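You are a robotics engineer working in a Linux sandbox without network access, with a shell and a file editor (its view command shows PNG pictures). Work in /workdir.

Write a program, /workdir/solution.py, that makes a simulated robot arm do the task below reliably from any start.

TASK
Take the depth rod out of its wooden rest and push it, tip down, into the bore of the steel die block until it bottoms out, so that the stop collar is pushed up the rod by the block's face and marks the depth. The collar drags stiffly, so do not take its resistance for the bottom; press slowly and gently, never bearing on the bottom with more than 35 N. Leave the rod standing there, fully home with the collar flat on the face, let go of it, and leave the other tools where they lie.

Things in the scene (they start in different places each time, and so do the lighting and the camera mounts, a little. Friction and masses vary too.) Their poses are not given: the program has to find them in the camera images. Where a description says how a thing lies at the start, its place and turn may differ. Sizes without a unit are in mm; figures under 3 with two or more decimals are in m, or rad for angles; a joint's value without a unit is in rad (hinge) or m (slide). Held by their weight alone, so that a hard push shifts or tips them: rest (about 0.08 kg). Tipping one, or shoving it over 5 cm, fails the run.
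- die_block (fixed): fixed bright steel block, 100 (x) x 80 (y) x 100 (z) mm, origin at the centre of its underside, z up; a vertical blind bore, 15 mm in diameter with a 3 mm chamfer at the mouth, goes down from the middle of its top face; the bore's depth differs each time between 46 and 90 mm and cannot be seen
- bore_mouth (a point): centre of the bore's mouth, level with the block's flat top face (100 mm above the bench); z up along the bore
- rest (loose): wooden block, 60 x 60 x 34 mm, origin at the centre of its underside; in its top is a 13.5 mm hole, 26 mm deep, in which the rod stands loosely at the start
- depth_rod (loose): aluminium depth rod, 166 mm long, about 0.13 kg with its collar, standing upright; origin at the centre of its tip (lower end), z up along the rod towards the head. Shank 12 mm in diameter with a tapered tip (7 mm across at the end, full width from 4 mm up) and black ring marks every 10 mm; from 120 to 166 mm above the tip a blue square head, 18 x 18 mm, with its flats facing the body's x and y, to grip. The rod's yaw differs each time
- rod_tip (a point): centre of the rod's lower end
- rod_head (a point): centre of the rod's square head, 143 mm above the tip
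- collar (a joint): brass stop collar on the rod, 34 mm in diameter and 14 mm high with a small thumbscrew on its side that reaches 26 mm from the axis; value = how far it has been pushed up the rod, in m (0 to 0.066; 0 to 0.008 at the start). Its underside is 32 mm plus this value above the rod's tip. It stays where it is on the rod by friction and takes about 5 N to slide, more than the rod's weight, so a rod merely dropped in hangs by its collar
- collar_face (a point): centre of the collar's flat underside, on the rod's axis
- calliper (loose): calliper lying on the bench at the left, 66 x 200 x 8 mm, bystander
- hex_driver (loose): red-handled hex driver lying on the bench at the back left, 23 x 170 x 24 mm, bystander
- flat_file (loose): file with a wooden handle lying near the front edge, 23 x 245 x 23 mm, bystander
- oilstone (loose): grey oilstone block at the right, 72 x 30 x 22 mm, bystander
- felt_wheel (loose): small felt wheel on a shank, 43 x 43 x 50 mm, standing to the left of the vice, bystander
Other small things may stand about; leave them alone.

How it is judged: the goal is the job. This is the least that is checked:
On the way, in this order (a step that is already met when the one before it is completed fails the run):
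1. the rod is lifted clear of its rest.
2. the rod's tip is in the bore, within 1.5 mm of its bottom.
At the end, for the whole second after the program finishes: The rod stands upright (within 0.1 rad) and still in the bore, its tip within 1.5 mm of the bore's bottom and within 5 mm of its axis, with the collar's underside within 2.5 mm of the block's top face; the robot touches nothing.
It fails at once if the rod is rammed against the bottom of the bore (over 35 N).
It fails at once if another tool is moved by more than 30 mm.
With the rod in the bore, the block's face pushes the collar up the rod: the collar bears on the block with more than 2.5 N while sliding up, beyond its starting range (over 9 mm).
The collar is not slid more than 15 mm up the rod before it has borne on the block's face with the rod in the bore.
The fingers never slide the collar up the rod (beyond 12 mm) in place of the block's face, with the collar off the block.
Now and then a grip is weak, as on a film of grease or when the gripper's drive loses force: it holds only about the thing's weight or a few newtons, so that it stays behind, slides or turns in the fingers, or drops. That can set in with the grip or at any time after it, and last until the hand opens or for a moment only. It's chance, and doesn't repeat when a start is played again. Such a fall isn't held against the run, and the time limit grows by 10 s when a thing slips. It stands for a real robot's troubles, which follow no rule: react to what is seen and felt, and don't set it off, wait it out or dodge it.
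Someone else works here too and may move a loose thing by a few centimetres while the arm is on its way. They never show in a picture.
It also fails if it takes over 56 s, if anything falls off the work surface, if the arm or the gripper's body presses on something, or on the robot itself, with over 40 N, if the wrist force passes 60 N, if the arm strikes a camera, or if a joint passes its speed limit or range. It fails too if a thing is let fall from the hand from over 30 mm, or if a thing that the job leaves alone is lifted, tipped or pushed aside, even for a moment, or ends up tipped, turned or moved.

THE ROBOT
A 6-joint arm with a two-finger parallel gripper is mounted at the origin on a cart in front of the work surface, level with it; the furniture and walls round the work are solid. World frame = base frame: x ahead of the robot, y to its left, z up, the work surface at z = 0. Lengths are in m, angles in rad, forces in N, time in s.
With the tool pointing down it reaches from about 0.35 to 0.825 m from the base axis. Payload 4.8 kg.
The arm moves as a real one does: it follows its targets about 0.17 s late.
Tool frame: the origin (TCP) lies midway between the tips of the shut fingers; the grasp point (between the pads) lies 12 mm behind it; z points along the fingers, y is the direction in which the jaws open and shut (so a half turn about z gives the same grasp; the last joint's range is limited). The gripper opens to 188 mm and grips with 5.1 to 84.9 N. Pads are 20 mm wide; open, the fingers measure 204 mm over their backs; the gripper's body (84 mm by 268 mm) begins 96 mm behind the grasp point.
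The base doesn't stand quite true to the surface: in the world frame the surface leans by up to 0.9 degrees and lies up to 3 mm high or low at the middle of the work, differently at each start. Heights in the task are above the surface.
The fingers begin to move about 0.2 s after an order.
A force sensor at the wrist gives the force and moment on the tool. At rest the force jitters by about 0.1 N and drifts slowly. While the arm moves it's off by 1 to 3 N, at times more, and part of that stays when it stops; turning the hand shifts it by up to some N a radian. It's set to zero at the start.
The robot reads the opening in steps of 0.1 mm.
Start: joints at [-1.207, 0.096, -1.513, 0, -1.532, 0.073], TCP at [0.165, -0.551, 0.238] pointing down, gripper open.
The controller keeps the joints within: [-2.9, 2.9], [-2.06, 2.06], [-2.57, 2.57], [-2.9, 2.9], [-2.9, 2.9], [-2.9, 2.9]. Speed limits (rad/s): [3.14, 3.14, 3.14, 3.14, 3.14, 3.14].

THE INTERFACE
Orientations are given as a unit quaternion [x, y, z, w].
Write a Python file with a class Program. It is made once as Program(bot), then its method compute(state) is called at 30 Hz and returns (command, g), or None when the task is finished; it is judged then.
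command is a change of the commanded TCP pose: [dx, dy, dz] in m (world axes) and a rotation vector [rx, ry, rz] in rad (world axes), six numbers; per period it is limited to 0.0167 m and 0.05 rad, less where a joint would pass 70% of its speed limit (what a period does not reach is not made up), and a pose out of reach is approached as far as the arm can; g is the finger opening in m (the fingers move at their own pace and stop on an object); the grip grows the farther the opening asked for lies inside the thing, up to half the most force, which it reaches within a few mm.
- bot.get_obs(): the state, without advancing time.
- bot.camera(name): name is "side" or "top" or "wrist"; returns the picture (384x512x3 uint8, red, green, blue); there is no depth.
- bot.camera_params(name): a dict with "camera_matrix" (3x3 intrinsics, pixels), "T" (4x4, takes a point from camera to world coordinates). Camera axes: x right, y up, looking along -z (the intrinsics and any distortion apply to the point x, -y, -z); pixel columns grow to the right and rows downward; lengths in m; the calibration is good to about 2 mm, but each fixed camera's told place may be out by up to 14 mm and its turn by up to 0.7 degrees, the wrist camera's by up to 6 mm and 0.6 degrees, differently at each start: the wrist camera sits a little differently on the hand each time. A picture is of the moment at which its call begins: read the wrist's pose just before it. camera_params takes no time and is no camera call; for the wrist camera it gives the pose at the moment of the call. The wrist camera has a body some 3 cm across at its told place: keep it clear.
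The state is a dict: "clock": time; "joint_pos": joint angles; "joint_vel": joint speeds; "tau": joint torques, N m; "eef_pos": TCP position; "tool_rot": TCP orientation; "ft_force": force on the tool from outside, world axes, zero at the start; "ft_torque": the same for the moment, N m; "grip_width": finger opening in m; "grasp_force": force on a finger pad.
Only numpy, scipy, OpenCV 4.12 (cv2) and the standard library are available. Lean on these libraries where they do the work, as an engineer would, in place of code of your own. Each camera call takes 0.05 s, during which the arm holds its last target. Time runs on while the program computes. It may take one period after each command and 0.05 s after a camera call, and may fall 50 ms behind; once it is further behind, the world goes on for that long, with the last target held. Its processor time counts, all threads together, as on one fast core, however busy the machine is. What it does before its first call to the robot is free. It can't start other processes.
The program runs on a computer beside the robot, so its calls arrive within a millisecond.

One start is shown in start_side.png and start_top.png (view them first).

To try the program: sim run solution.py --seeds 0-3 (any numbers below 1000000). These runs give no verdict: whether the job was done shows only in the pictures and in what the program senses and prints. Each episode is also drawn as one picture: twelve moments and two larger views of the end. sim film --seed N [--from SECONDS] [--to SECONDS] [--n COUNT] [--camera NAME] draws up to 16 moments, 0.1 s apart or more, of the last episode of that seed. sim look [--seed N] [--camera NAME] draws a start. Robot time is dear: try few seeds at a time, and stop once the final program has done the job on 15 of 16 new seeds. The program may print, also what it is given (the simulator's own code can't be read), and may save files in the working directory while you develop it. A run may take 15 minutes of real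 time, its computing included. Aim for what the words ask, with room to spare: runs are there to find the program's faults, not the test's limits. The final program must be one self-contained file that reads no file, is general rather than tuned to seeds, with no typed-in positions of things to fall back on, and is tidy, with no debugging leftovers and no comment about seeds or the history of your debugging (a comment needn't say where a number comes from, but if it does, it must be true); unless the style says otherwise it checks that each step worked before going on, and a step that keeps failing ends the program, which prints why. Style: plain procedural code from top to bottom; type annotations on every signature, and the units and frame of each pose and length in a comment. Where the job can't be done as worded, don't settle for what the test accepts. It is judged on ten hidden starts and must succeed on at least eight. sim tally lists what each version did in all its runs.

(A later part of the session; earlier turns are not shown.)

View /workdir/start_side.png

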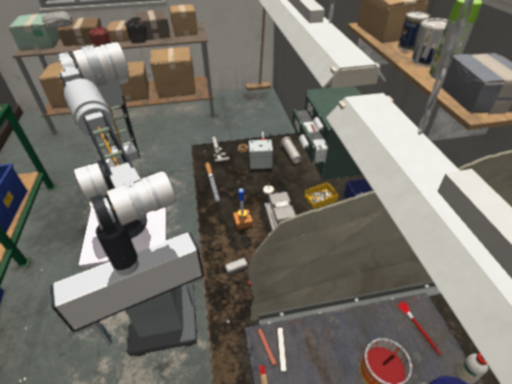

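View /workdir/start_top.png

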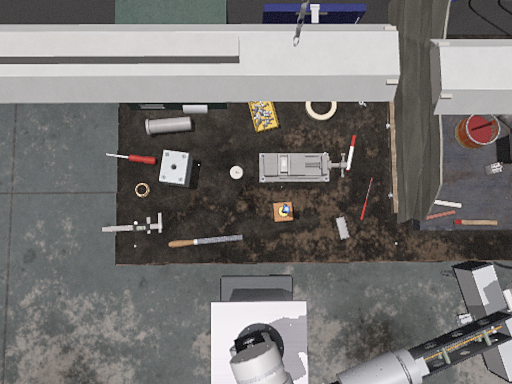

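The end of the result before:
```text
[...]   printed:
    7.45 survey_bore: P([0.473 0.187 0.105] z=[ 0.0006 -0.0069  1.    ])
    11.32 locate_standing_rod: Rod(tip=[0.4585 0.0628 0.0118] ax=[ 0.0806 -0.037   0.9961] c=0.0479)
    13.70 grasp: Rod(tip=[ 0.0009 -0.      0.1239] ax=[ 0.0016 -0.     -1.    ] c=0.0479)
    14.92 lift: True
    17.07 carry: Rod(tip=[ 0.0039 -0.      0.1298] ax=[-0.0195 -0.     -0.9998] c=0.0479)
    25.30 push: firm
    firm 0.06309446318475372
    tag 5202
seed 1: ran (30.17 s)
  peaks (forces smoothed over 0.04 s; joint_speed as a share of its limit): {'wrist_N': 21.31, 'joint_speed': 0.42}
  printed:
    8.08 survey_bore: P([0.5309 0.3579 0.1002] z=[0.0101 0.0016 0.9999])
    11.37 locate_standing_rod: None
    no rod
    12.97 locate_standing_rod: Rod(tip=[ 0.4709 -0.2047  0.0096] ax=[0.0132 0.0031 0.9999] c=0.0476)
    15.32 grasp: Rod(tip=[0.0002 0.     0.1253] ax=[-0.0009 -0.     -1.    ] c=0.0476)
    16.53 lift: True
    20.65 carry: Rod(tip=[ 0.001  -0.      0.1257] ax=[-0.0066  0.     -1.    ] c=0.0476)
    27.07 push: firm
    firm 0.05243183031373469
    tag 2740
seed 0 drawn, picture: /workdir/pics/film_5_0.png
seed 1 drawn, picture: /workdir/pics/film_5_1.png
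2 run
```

View /workdir/pics/film_5_0.png

```bash
cd /workdir; cat > show.py <<'E'
import sys,pickle,numpy as np,cv2
np.set_printoptions(precision=2,suppress=True,linewidth=170)
L=pickle.load(open(f'd/r_{sys.argv[2]}.pkl','rb'));t0,t1=float(sys.argv[3]),float(sys.argv[4]);k=int(sys.argv[5]) if len(sys.argv)>5 else 1
if sys.argv[1]=='log':
    for st,T,o in [l for l in L['log'] if t0<=l[0]['clock']<=t1][::k]:
        print(f"{st['clock']:.2f}",st['eef_pos']*1e3,(T[:3,3]-st['eef_pos'])*1e3,st['ft_force'],st['ft_torque'],f"w={st['grip_width']*1e3:.1f} g={st['grasp_force']:.1f}")
elif sys.argv[1]=='ev':
    for t,n,s in L['ev']:
        if t0<=t<=t1: print(s.replace('\n',' ')[:200])
else:
    V=[v for v in L['views'] if t0<=v[0]<=t1][::k][:12];ims=[]
    for v in V:
        i=v[2][...,::-1].copy()
        if sys.argv[1]=='zoom': i=cv2.resize(i[130:322,128:384],None,fx=2,fy=2,interpolation=cv2.INTER_CUBIC)
        cv2.putText(i,f'{v[0]:.2f}',(5,20),0,.6,(0,255,255),2);ims.append(i)
    ims+=[ims[0]*0]*(-len(ims)%3)
    cv2.imwrite('m.png',np.vstack([np.hstack(ims[i:i+3]) for i in range(0,len(ims),3)]))
E
python show.py ev 5202 7.4 30; python show.py log 5202 12.5 26 3;python show.py ev 2740 8 22; python show.py im 5202 8 18.2
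```

View /workdir/m.png

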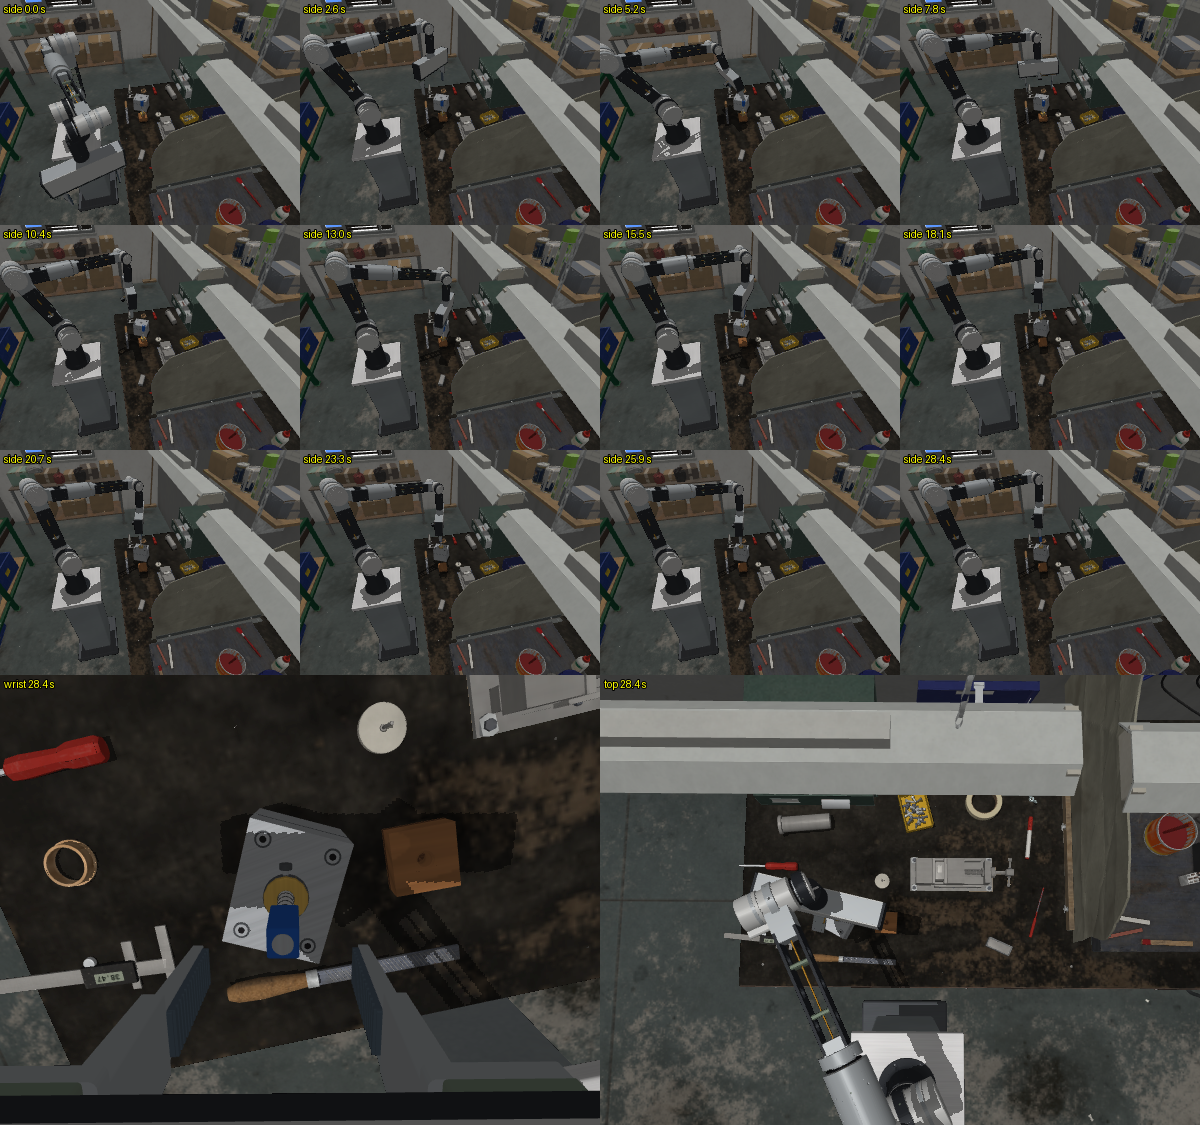

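```text
7.45 find_screws: [(np.int64(0), array([320.5447, 192.7446])), (np.int64(1), array([284.763, 255.621])), (np.int64(2), array([225.9885, 145.6972])), (np.int64(3), array([193.2174, 212.7856]))]
7.45 fit_bore: (P([0.473 0.187 0.105] z=[ 0.0006 -0.0069  1.    ]), P([-0.0015  0.0022 -0.0023] z=[-0.0036 -0.0023  1.    ]), 0.0238)
7.45 survey_bore: P([0.473 0.187 0.105] z=[ 0.0006 -0.0069  1.    ])
11.32 triangulate: ([0.4718 0.0566 0.1772], 1.1741)
11.32 find_collar: [338.2328 114.3827]
11.32 find_collar: [247.4042 193.2607]
11.32 triangulate: ([0.4623 0.061  0.0596], 0.6552)
11.32 locate_standing_rod: Rod(tip=[0.4585 0.0628 0.0118] ax=[ 0.0806 -0.037   0.9961] c=0.0479)
13.70 find_collar: [245.3128 202.0482]
13.70 find_collar: [245.2798 202.1303]
13.70 find_collar: [245.2761 202.1361]
13.70 measure_in_hand: Rod(tip=[ 0.0009 -0.      0.1239] ax=[ 0.0016 -0.     -1.    ] c=0.0479)
13.70 grasp: Rod(tip=[ 0.0009 -0.      0.1239] ax=[ 0.0016 -0.     -1.    ] c=0.0479)
13.70 slide_in_hand: -0.0001
13.87 slide_in_hand: -0.0000
14.02 slide_in_hand: -0.0001
14.17 slide_in_hand: 0.0000
14.32 slide_in_hand: -0.0000
14.50 slide_in_hand: -0.0001
14.65 slide_in_hand: -0.0000
14.80 slide_in_hand: -0.0000
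14.92 lift: True
16.38 find_collar: [244.7018 197.5466]
16.38 find_collar: [244.7033 197.5234]
16.38 find_collar: [244.7179 197.4413]
16.38 measure_in_hand: Rod(tip=[ 0.0039 -0.      0.1298] ax=[-0.0195 -0.     -0.9998] c=0.0479)
17.07 carry: Rod(tip=[ 0.0039 -0.      0.1298] ax=[-0.0195 -0.     -0.9998] c=0.0479)
17.07 slide_in_hand: 0.0000
17.38 slide_in_hand: -0.0000
17.70 slide_in_hand: 0.0000
18.02 slide_in_hand: 0.0000
18.33 slide_in_hand: 0.0001
18.65 slide_in_hand: 0.0000
18.97 slide_in_hand: 0.0000
19.28 slide_in_hand: 0.0001
19.60 slide_in_hand: 0.0000
19.92 slide_in_hand: 0.0000
20.23 slide_in_hand: 0.0000
20.55 slide_in_hand: -0.0000
20.87 slide_in_hand: None
21.18 slide_in_hand: None
21.50 slide_in_hand: None
21.82 slide_in_hand: None
22.13 slide_in_hand: None
22.45 slide_in_hand: None
22.77 slide_in_hand: None
23.08 slide_in_hand: None
23.40 slide_in_hand: None
23.72 slide_in_hand: None
24.03 slide_in_hand: None
24.35 slide_in_hand: None
24.67 slide_in_hand: None
24.98 slide_in_hand: None
25.30 slide_in_hand: None
25.30 push: firm
12.52 [469.93  58.96 146.77] [-1.18 -0.91 -7.76] [-0.75  1.2  -1.89] [ 0.01 -0.09  0.01] w=70.0 g=0.0
12.62 [469.48  58.87 141.91] [-0.78 -0.81 -3.57] [-0.95  0.7  -1.42] [ 0.02 -0.08  0.  ] w=70.0 g=0.0
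12.72 [469.28  59.21 139.59] [-0.59 -1.14 -1.24] [-0.94  0.41 -1.83] [ 0.02 -0.09 -0.01] w=70.0 g=0.0
12.82 [469.28  59.62 138.89] [-0.58 -1.55 -0.55] [-0.68  0.54 -1.61] [ 0.01 -0.09  0.  ] w=70.0 g=0.0
12.97 [469.21  60.05 138.6 ] [-0.05 -0.64  0.1 ] [-0.51  0.3  -1.18] [ 0.02 -0.09  0.  ] w=70.0 g=0.0
13.07 [469.09  60.1  138.45] [-0.29 -1.72 -0.02] [-0.3   0.45 -1.24] [-0.   -0.09  0.  ] w=70.0 g=0.0
13.17 [468.69  60.03 138.  ] [ 0.01 -1.96  0.34] [-0.68  0.39 -1.17] [ 0.01 -0.08  0.  ] w=70.0 g=0.0
13.27 [468.35  59.96 137.63] [ 0.34 -1.89  0.71] [-0.82  0.37 -1.51] [ 0.01 -0.1   0.01] w=70.0 g=0.0
13.37 [468.26  59.96 137.54] [ 0.43 -1.89  0.8 ] [-0.82  0.25 -1.38] [ 0.01 -0.08  0.01] w=67.3 g=0.0
13.47 [468.22  59.94 137.47] [ 0.47 -1.88  0.87] [-0.88  0.36 -1.4 ] [ 0.01 -0.09  0.02] w=47.6 g=0.0
13.57 [468.21  59.94 137.46] [ 0.48 -1.87  0.88] [-0.96  0.31 -1.41] [ 0.01 -0.09 -0.  ] w=24.0 g=0.0
13.67 [468.2   59.91 137.49] [ 0.49 -1.85  0.85] [-0.99 -0.06 -1.31] [-0.04 -0.05  0.  ] w=17.8 g=42.3
13.87 [468.22  59.82 137.47] [ 0.47 -1.76  1.5 ] [-0.95  0.34 -1.09] [ 0.08 -0.07  0.  ] w=17.8 g=42.3
14.02 [468.27  59.57 137.49] [ 0.42 -1.53  4.66] [-0.92  0.58 -1.23] [ 0.16 -0.08 -0.  ] w=17.8 g=42.3
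14.17 [467.15  59.67 137.67] [ 1.55 -1.67  9.85] [-0.5   0.81 -2.95] [ 0.   -0.24  0.01] w=17.8 g=42.3
14.32 [466.71  59.16 143.16] [ 1.99 -1.2  11.02] [-1.11  0.56 -2.86] [ 0.01 -0.08 -0.01] w=17.8 g=42.3
14.47 [467.86  58.82 151.05] [ 0.84 -0.91  9.98] [-0.49  0.34 -2.69] [-0.01 -0.08  0.  ] w=17.8 g=42.3
14.62 [468.44  58.45 159.24] [ 0.27 -0.58  7.71] [-0.94 -0.01 -2.61] [ 0.01 -0.07  0.01] w=17.8 g=42.3
14.77 [468.65  58.35 165.55] [ 0.07 -0.51  5.38] [-0.6   0.67 -2.13] [-0.   -0.13 -0.01] w=17.8 g=42.3
14.92 [468.62  58.34 169.76] [ 0.09 -0.51  2.58] [-0.67 -0.07 -3.01] [-0.02 -0.13 -0.01] w=17.8 g=42.3
15.02 [468.44  58.4  171.37] [ 0.27 -0.56 12.49] [-0.95 -0.22 -3.49] [-0.04 -0.1   0.02] w=18.0 g=10.9
15.12 [467.6   58.35 177.59] [ 1.12 -0.52 35.01] [-1.26  0.81 -5.07] [ 0.   -0.1   0.01] w=17.8 g=42.5
15.22 [468.1   58.45 197.43] [ 0.61 -0.61 46.71] [-0.48  0.48 -4.86] [-0.02 -0.13  0.01] w=17.8 g=42.5
15.32 [469.09  58.6  225.36] [-0.38 -0.77 37.21] [-1.77  0.36 -3.1 ] [ 0.01 -0.1   0.01] w=17.8 g=42.4
15.42 [469.8   58.64 249.16] [-0.99  3.06 14.75] [-0.87 -0.23  0.73] [ 0.01 -0.09  0.01] w=17.8 g=42.5
15.52 [469.7   58.7  259.46] [-0.41 22.06  4.44] [-1.53 -0.19 -1.67] [-0.05 -0.08  0.01] w=17.8 g=42.5
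15.62 [469.51  65.9  262.26] [ 0.55 44.97  1.65] [ 1.7  -3.34 -1.54] [-0.35 -0.17  0.02] w=17.8 g=42.5
15.72 [468.95  91.84 262.65] [ 1.94 52.13  1.26] [-0.37  0.21 -1.7 ] [ 0.02 -0.06  0.  ] w=17.8 g=42.4
15.82 [469.94 121.08 263.83] [ 1.64 50.1   0.07] [-0.27  0.59 -3.1 ] [ 0.05 -0.04 -0.  ] w=17.8 g=42.4
15.92 [470.21 151.83 265.93] [ 1.72 33.4  -2.02] [ 1.26  1.03 -3.75] [ 0.06 -0.09  0.01] w=17.8 g=42.4
16.02 [469.55 174.03 266.04] [ 2.4  12.17 -2.13] [-0.99  0.03 -2.89] [ 0.06 -0.04  0.01] w=17.8 g=42.4
16.12 [469.98 183.03 265.77] [ 1.97  3.17 -1.86] [-0.66  1.23 -2.53] [0.14 0.04 0.01] w=17.8 g=42.5
16.22 [470.7  185.41 264.97] [ 1.26  0.79 -1.06] [-0.89  0.33 -3.  ] [0.08 0.02 0.02] w=17.8 g=42.5
16.32 [471.17 186.05 264.34] [ 0.78  0.16 -0.43] [-1.02  0.3  -2.81] [0.07 0.03 0.01] w=17.8 g=42.4
16.47 [471.56 186.33 263.81] [-0.15 -0.11 -0.22] [-1.2   0.17 -2.78] [0.04 0.04 0.01] w=17.8 g=42.5
16.57 [471.84 186.49 263.52] [-0.35 -0.22 -6.24] [-1.2   0.21 -2.62] [0.03 0.05 0.01] w=17.8 g=42.5
16.67 [473.14 187.12 262.04] [ -1.53  -0.76 -14.4 ] [-1.37  0.56 -1.65] [0.06 0.06 0.01] w=17.8 g=42.5
16.77 [473.72 188.26 255.25] [ -2.03  -1.85 -13.91] [-1.33  0.66 -2.57] [0.09 0.01 0.  ] w=17.8 g=42.4
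16.87 [472.71 188.19 246.65] [-1.01 -1.78 -5.78] [-0.41  0.01 -3.43] [0.04 0.   0.  ] w=17.8 g=42.4
16.97 [472.38 187.83 242.62] [-0.68 -1.42 -1.75] [-1.12 -0.31 -3.34] [0.03 0.   0.02] w=17.8 g=42.5
17.07 [472.31 187.51 241.37] [-0.62 -1.1  -0.5 ] [-0.83 -0.13 -2.78] [0.05 0.   0.01] w=17.8 g=42.4
17.22 [472.26 187.18 240.77] [-0.12  0.14 -0.89] [-0.9   0.18 -2.66] [ 0.03  0.   -0.  ] w=17.8 g=42.4
17.32 [472.1  186.95 239.64] [-0.06  0.28 -0.77] [-1.04  0.16 -2.87] [ 0.03 -0.   -0.  ] w=17.8 g=42.5
17.47 [471.85 186.68 237.83] [0.13 0.49 0.04] [-0.88 -0.27 -3.15] [ 0.02  0.   -0.  ] w=17.8 g=42.4
17.57 [471.83 186.64 236.98] [ 0.12  0.5  -0.61] [-1.12  0.35 -3.46] [ 0.02 -0.01  0.01] w=17.8 g=42.5
17.67 [471.74 186.57 235.8 ] [ 0.2   0.55 -0.43] [-1.46  0.03 -3.27] [0.02 0.02 0.01] w=17.8 g=42.5
17.82 [471.7  186.54 234.36] [ 0.26  0.58 -0.49] [-1.25  0.21 -3.04] [0.03 0.   0.  ] w=17.8 g=42.5
17.92 [471.75 186.55 233.52] [ 0.2   0.56 -0.65] [-0.93  0.68 -3.02] [0.05 0.   0.01] w=17.8 g=42.4
18.02 [471.71 186.55 232.45] [ 0.24  0.56 -0.58] [-1.21  0.41 -2.96] [ 0.04 -0.01  0.01] w=17.8 g=42.4
18.17 [471.69 186.55 231.16] [ 0.26  0.55 -0.79] [-0.79  0.36 -2.88] [ 0.04 -0.01  0.  ] w=17.8 g=42.5
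18.27 [471.71 186.56 230.17] [ 0.23  0.55 -0.83] [-1.01  0.15 -3.08] [ 0.03 -0.    0.01] w=17.8 g=42.5
18.42 [471.69 186.53 228.62] [ 0.24  0.57 -0.55] [-1.08  0.11 -2.74] [ 0.02 -0.01  0.01] w=17.8 g=42.4
18.52 [471.74 186.57 227.72] [ 0.18  0.54 -2.06] [-0.96  0.02 -2.43] [ 0.03 -0.01 -0.  ] w=17.8 g=42.4
18.62 [471.7  186.53 226.13] [ 0.2   0.58 -2.36] [-1.08  0.47 -2.75] [ 0.03  0.   -0.  ] w=17.8 g=42.4
18.77 [471.68 186.52 223.49] [ 0.19  0.6  -2.72] [-0.99  0.22 -2.84] [ 0.05 -0.03  0.01] w=17.8 g=42.4
18.87 [471.71 186.54 221.51] [ 0.14  0.59 -2.74] [-0.97  0.64 -2.99] [ 0.03 -0.01  0.  ] w=17.8 g=42.4
18.97 [471.52 186.69 219.08] [ 0.33  0.46 -2.32] [-0.84  0.35 -3.21] [ 0.04 -0.    0.02] w=17.8 g=42.4
19.12 [471.54 186.66 216.35] [ 0.36  0.47 -2.59] [-0.95  0.01 -2.38] [ 0.03 -0.01  0.01] w=17.8 g=42.4
19.22 [471.6  186.69 214.25] [ 0.32  0.42 -2.49] [-1.15  0.49 -2.42] [ 0.05 -0.    0.  ] w=17.8 g=42.4
19.37 [471.55 186.73 211.01] [ 0.38  0.38 -1.25] [-1.24  0.15 -3.61] [0.04 0.   0.01] w=17.8 g=42.4
19.47 [471.66 186.75 209.47] [ 0.3   0.34 -2.72] [-1.23  0.28 -2.74] [ 0.04 -0.    0.  ] w=17.8 g=42.5
19.57 [471.61 186.72 207.15] [ 0.35  0.36 -2.39] [-0.61  0.31 -2.87] [ 0.06 -0.01  0.01] w=17.8 g=42.4
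19.72 [471.58 186.7  204.15] [ 0.41  0.38 -2.37] [-1.19  0.28 -2.69] [ 0.04 -0.    0.01] w=17.8 g=42.5
19.82 [471.7  186.76 202.4 ] [ 0.29  0.31 -2.45] [-1.1   0.06 -2.37] [ 0.06 -0.03 -0.  ] w=17.8 g=42.4
19.92 [471.63 186.72 200.18] [ 0.36  0.35 -1.78] [-0.93  0.05 -2.68] [ 0.04 -0.01  0.01] w=17.8 g=42.4
20.07 [471.63 186.7  197.89] [ 0.38  0.37 -1.24] [-0.76  0.44 -2.96] [ 0.06 -0.01  0.  ] w=17.8 g=42.4
20.17 [471.66 186.73 196.55] [ 0.35  0.34 -0.87] [-0.85  0.2  -2.7 ] [ 0.05 -0.02  0.01] w=17.8 g=42.4
20.32 [471.75 186.71 196.14] [ 0.25  0.35 -1.27] [-1.01  0.42  2.8 ] [0.08 0.09 0.01] w=17.8 g=42.5
20.42 [471.74 186.69 195.28] [ 0.23  0.36 -1.55] [-1.03  0.26  2.7 ] [0.08 0.1  0.02] w=17.8 g=42.5
20.52 [471.73 186.71 193.92] [ 0.22  0.35 -0.81] [-1.09  0.21  2.38] [0.13 0.04 0.01] w=17.8 g=42.5
20.67 [471.74 186.72 192.47] [ 0.17  0.34 -0.25] [-0.62  0.52  2.13] [0.13 0.05 0.  ] w=17.8 g=42.5
20.77 [471.75 186.73 191.8 ] [ 0.15  0.33 -0.19] [-1.05  0.59  2.46] [0.14 0.05 0.  ] w=17.8 g=42.5
20.87 [471.72 186.7  191.02] [ 0.16  0.35 -0.01] [-0.87  0.49  2.48] [ 0.15  0.07 -0.  ] w=17.8 g=42.5
21.02 [471.75 186.72 190.2 ] [ 0.11  0.34 -0.09] [-1.12  0.69  2.57] [0.17 0.06 0.  ] w=17.8 g=42.5
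21.12 [471.75 186.73 189.55] [ 0.09  0.34 -0.04] [-0.88  0.73  2.4 ] [0.15 0.07 0.02] w=17.8 g=42.5
21.27 [471.74 186.73 188.57] [0.07 0.33 0.34] [-0.92  0.74  2.7 ] [0.16 0.08 0.01] w=17.8 g=42.5
21.37 [471.74 186.72 188.1 ] [ 0.04  0.34 -0.09] [-1.21  0.81  2.92] [0.18 0.07 0.  ] w=17.8 g=42.5
21.47 [471.72 186.72 187.4 ] [0.05 0.34 0.01] [-1.03  0.83  2.5 ] [0.21 0.04 0.02] w=17.8 g=42.5
21.62 [471.69 186.73 186.55] [ 0.04  0.34 -0.04] [-0.63  1.18  2.27] [ 0.24 -0.04  0.02] w=17.8 g=42.5
21.72 [471.68 186.71 186.03] [ 0.04  0.35 -0.12] [-0.48  1.15  2.44] [ 0.27 -0.05  0.  ] w=17.8 g=42.5
21.82 [471.65 186.72 185.36] [ 0.06  0.35 -0.05] [0.   1.47 2.42] [ 0.29 -0.12  0.  ] w=17.8 g=42.5
21.97 [471.61 186.67 184.52] [ 0.09  0.42 -0.11] [-0.31  1.3   2.66] [ 0.29 -0.15  0.  ] w=17.8 g=42.5
22.07 [471.59 186.66 183.89] [ 0.11  0.44 -0.08] [0.04 1.25 2.87] [ 0.29 -0.17  0.01] w=17.8 g=42.5
22.22 [471.5  186.6  182.89] [0.21 0.54 0.32] [-0.12  1.02  2.41] [ 0.27 -0.19  0.  ] w=17.8 g=42.5
22.32 [471.5  186.58 182.4 ] [ 0.25  0.61 -0.09] [-0.17  1.29  2.73] [ 0.27 -0.16  0.01] w=17.8 g=42.5
22.42 [471.5  186.59 181.71] [0.27 0.64 0.  ] [-0.32  1.19  2.44] [ 0.27 -0.17  0.  ] w=17.8 g=42.5
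22.57 [471.5  186.61 180.8 ] [0.31 0.68 0.01] [-0.22  1.03  2.56] [ 0.27 -0.16  0.  ] w=17.8 g=42.5
22.67 [471.52 186.61 180.25] [ 0.32  0.72 -0.04] [-0.42  0.86  2.54] [ 0.26 -0.11 -0.01] w=17.8 g=42.5
22.77 [471.53 186.63 179.55] [0.34 0.74 0.06] [-0.44  0.87  2.57] [ 0.25 -0.1   0.01] w=17.8 g=42.5
22.92 [471.54 186.63 178.72] [ 0.36  0.8  -0.01] [-0.57  1.11  2.72] [ 0.25 -0.06  0.01] w=17.8 g=42.5
23.02 [471.57 186.64 178.09] [0.36 0.82 0.02] [-0.92  0.97  2.7 ] [ 0.22 -0.04  0.  ] w=17.8 g=42.5
23.17 [471.58 186.66 177.1 ] [0.37 0.84 0.41] [-1.02  0.77  2.42] [0.22 0.01 0.01] w=17.8 g=42.5
23.27 [471.62 186.63 176.64] [ 0.36  0.93 -0.04] [-1.38  0.81  2.64] [0.26 0.11 0.  ] w=17.8 g=42.5
23.37 [471.63 186.65 175.94] [0.37 0.96 0.07] [-1.3   1.15  2.66] [0.27 0.14 0.01] w=17.8 g=42.5
23.52 [471.64 186.66 175.04] [0.38 1.01 0.07] [-1.65  1.29  2.44] [0.26 0.18 0.01] w=17.8 g=42.5
23.62 [471.65 186.67 174.54] [ 0.39  1.04 -0.04] [-1.5   0.85  2.44] [0.27 0.17 0.01] w=17.8 g=42.5
23.72 [471.65 186.65 173.86] [0.41 1.1  0.05] [-1.84  0.84  2.78] [0.27 0.19 0.01] w=17.8 g=42.5
23.87 [471.66 186.68 173.06] [ 0.42  1.14 -0.05] [-1.7   0.89  2.47] [0.29 0.2  0.01] w=17.8 g=42.5
23.97 [471.66 186.69 172.44] [ 0.44  1.18 -0.03] [-1.56  0.89  2.29] [0.28 0.2  0.01] w=17.8 g=42.5
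24.12 [471.69 186.65 171.94] [ 0.43  1.26 -0.13] [-1.47  1.04  4.66] [0.33 0.21 0.  ] w=17.8 g=42.5
24.22 [471.68 186.68 171.93] [ 0.45  1.31 -1.01] [-1.26  0.82  6.75] [0.3  0.2  0.01] w=17.8 g=42.5
24.32 [471.66 186.68 171.88] [ 0.48  1.37 -1.45] [-1.34  0.73  8.72] [ 0.32  0.2  -0.01] w=17.8 g=42.5
24.47 [471.66 186.69 171.86] [ 0.48  1.47 -1.98] [-1.32  0.65 10.84] [ 0.36  0.21 -0.01] w=17.8 g=42.5
24.57 [471.66 186.68 171.83] [ 0.5   1.55 -2.26] [-1.27  0.75 12.07] [ 0.37  0.21 -0.  ] w=17.8 g=42.5
24.67 [471.69 186.71 171.82] [ 0.47  1.59 -2.47] [-1.83  0.66 13.43] [0.34 0.34 0.01] w=17.8 g=42.5
24.82 [471.74 186.75 171.8 ] [ 0.41  1.65 -2.7 ] [-2.21  0.51 14.59] [0.28 0.42 0.01] w=17.8 g=42.5
24.92 [471.78 186.78 171.81] [ 0.35  1.69 -2.82] [-2.27  0.44 15.33] [0.25 0.48 0.02] w=17.8 g=42.5
25.07 [471.78 186.83 171.79] [ 0.33  1.71 -2.88] [-2.29  0.36 16.04] [0.22 0.54 0.01] w=17.8 g=42.5
25.17 [471.81 186.84 171.77] [ 0.25  1.78 -2.95] [-2.38  0.24 16.18] [0.2  0.54 0.01] w=17.8 g=42.5
25.27 [471.81 186.86 171.77] [ 0.23  1.83 -2.99] [-2.37  0.06 16.41] [0.18 0.55 0.01] w=17.8 g=42.5
25.42 [471.81 186.88 171.78] [ 0.17  1.48 -2.45] [-2.3   0.15 16.74] [0.15 0.56 0.  ] w=17.8 g=42.5
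25.52 [471.82 186.88 171.78] [ 0.04  0.33 -0.57] [-2.37  0.28 16.63] [0.19 0.57 0.01] w=17.8 g=42.5
25.62 [471.81 186.87 171.76] [ 0.01 -0.01  0.02] [-2.45  0.47 16.59] [0.28 0.6  0.01] w=17.8 g=42.5
25.72 [471.69 186.82 171.78] [ 0.14  0.04 -0.01] [-1.56  1.38 15.65] [ 0.48  0.25 -0.  ] w=17.8 g=42.5
25.82 [471.72 186.71 170.35] [0.1  0.15 1.42] [-1.18 -0.64 -1.31] [-0.01 -0.02  0.  ] w=20.5 g=0.0
25.92 [472.47 187.05 169.46] [-0.64 -0.19  2.31] [-0.83  0.18  0.47] [ 0.03 -0.    0.  ] w=40.1 g=0.0
8.08 find_screws: [(np.int64(0), array([228.7869, 262.2107])), (np.int64(1), array([211.4778, 195.0689])), (np.int64(2), array([325.2081, 242.3014])), (np.int64(3), array([312.3777, 173.1673]))]
8.08 fit_bore: (P([0.5309 0.3579 0.1002] z=[0.0101 0.0016 0.9999]), P([ 0.0039  0.0008 -0.002 ] z=[-0.0024 -0.0039  1.    ]), 0.0300)
8.08 survey_bore: P([0.5309 0.3579 0.1002] z=[0.0101 0.0016 0.9999])
11.37 locate_standing_rod: None
12.97 triangulate: ([ 0.4731 -0.2041  0.1756], 1.3037)
12.97 find_collar: [353.8158  90.4594]
12.97 find_collar: [244.4483 183.4552]
12.97 triangulate: ([ 0.4715 -0.2045  0.0572], 0.6734)
12.97 locate_standing_rod: Rod(tip=[ 0.4709 -0.2047  0.0096] ax=[0.0132 0.0031 0.9999] c=0.0476)
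15.32 find_collar: [237.4207 201.3272]
15.32 find_collar: [237.4309 201.3193]
15.32 find_collar: [237.4298 201.319 ]
15.32 measure_in_hand: Rod(tip=[0.0002 0.     0.1253] ax=[-0.0009 -0.     -1.    ] c=0.0476)
15.32 grasp: Rod(tip=[0.0002 0.     0.1253] ax=[-0.0009 -0.     -1.    ] c=0.0476)
15.32 slide_in_hand: 0.0000
15.48 slide_in_hand: -0.0000
15.63 slide_in_hand: -0.0000
15.78 slide_in_hand: 0.0001
15.97 slide_in_hand: -0.0001
16.12 slide_in_hand: -0.0001
16.27 slide_in_hand: -0.0000
16.42 slide_in_hand: -0.0001
16.53 lift: True
19.87 find_collar: [237.5435 200.6339]
19.87 find_collar: [237.5073 200.5254]
19.87 find_collar: [237.512  200.5294]
19.87 measure_in_hand: Rod(tip=[ 0.001  -0.      0.1257] ax=[-0.0066  0.     -1.    ] c=0.0476)
20.65 carry: Rod(tip=[ 0.001  -0.      0.1257] ax=[-0.0066  0.     -1.    ] c=0.0476)
20.65 slide_in_hand: -0.0000
20.97 slide_in_hand: -0.0000
21.28 slide_in_hand: -0.0000
21.60 slide_in_hand: -0.0000
21.92 slide_in_hand: 0.0000
```

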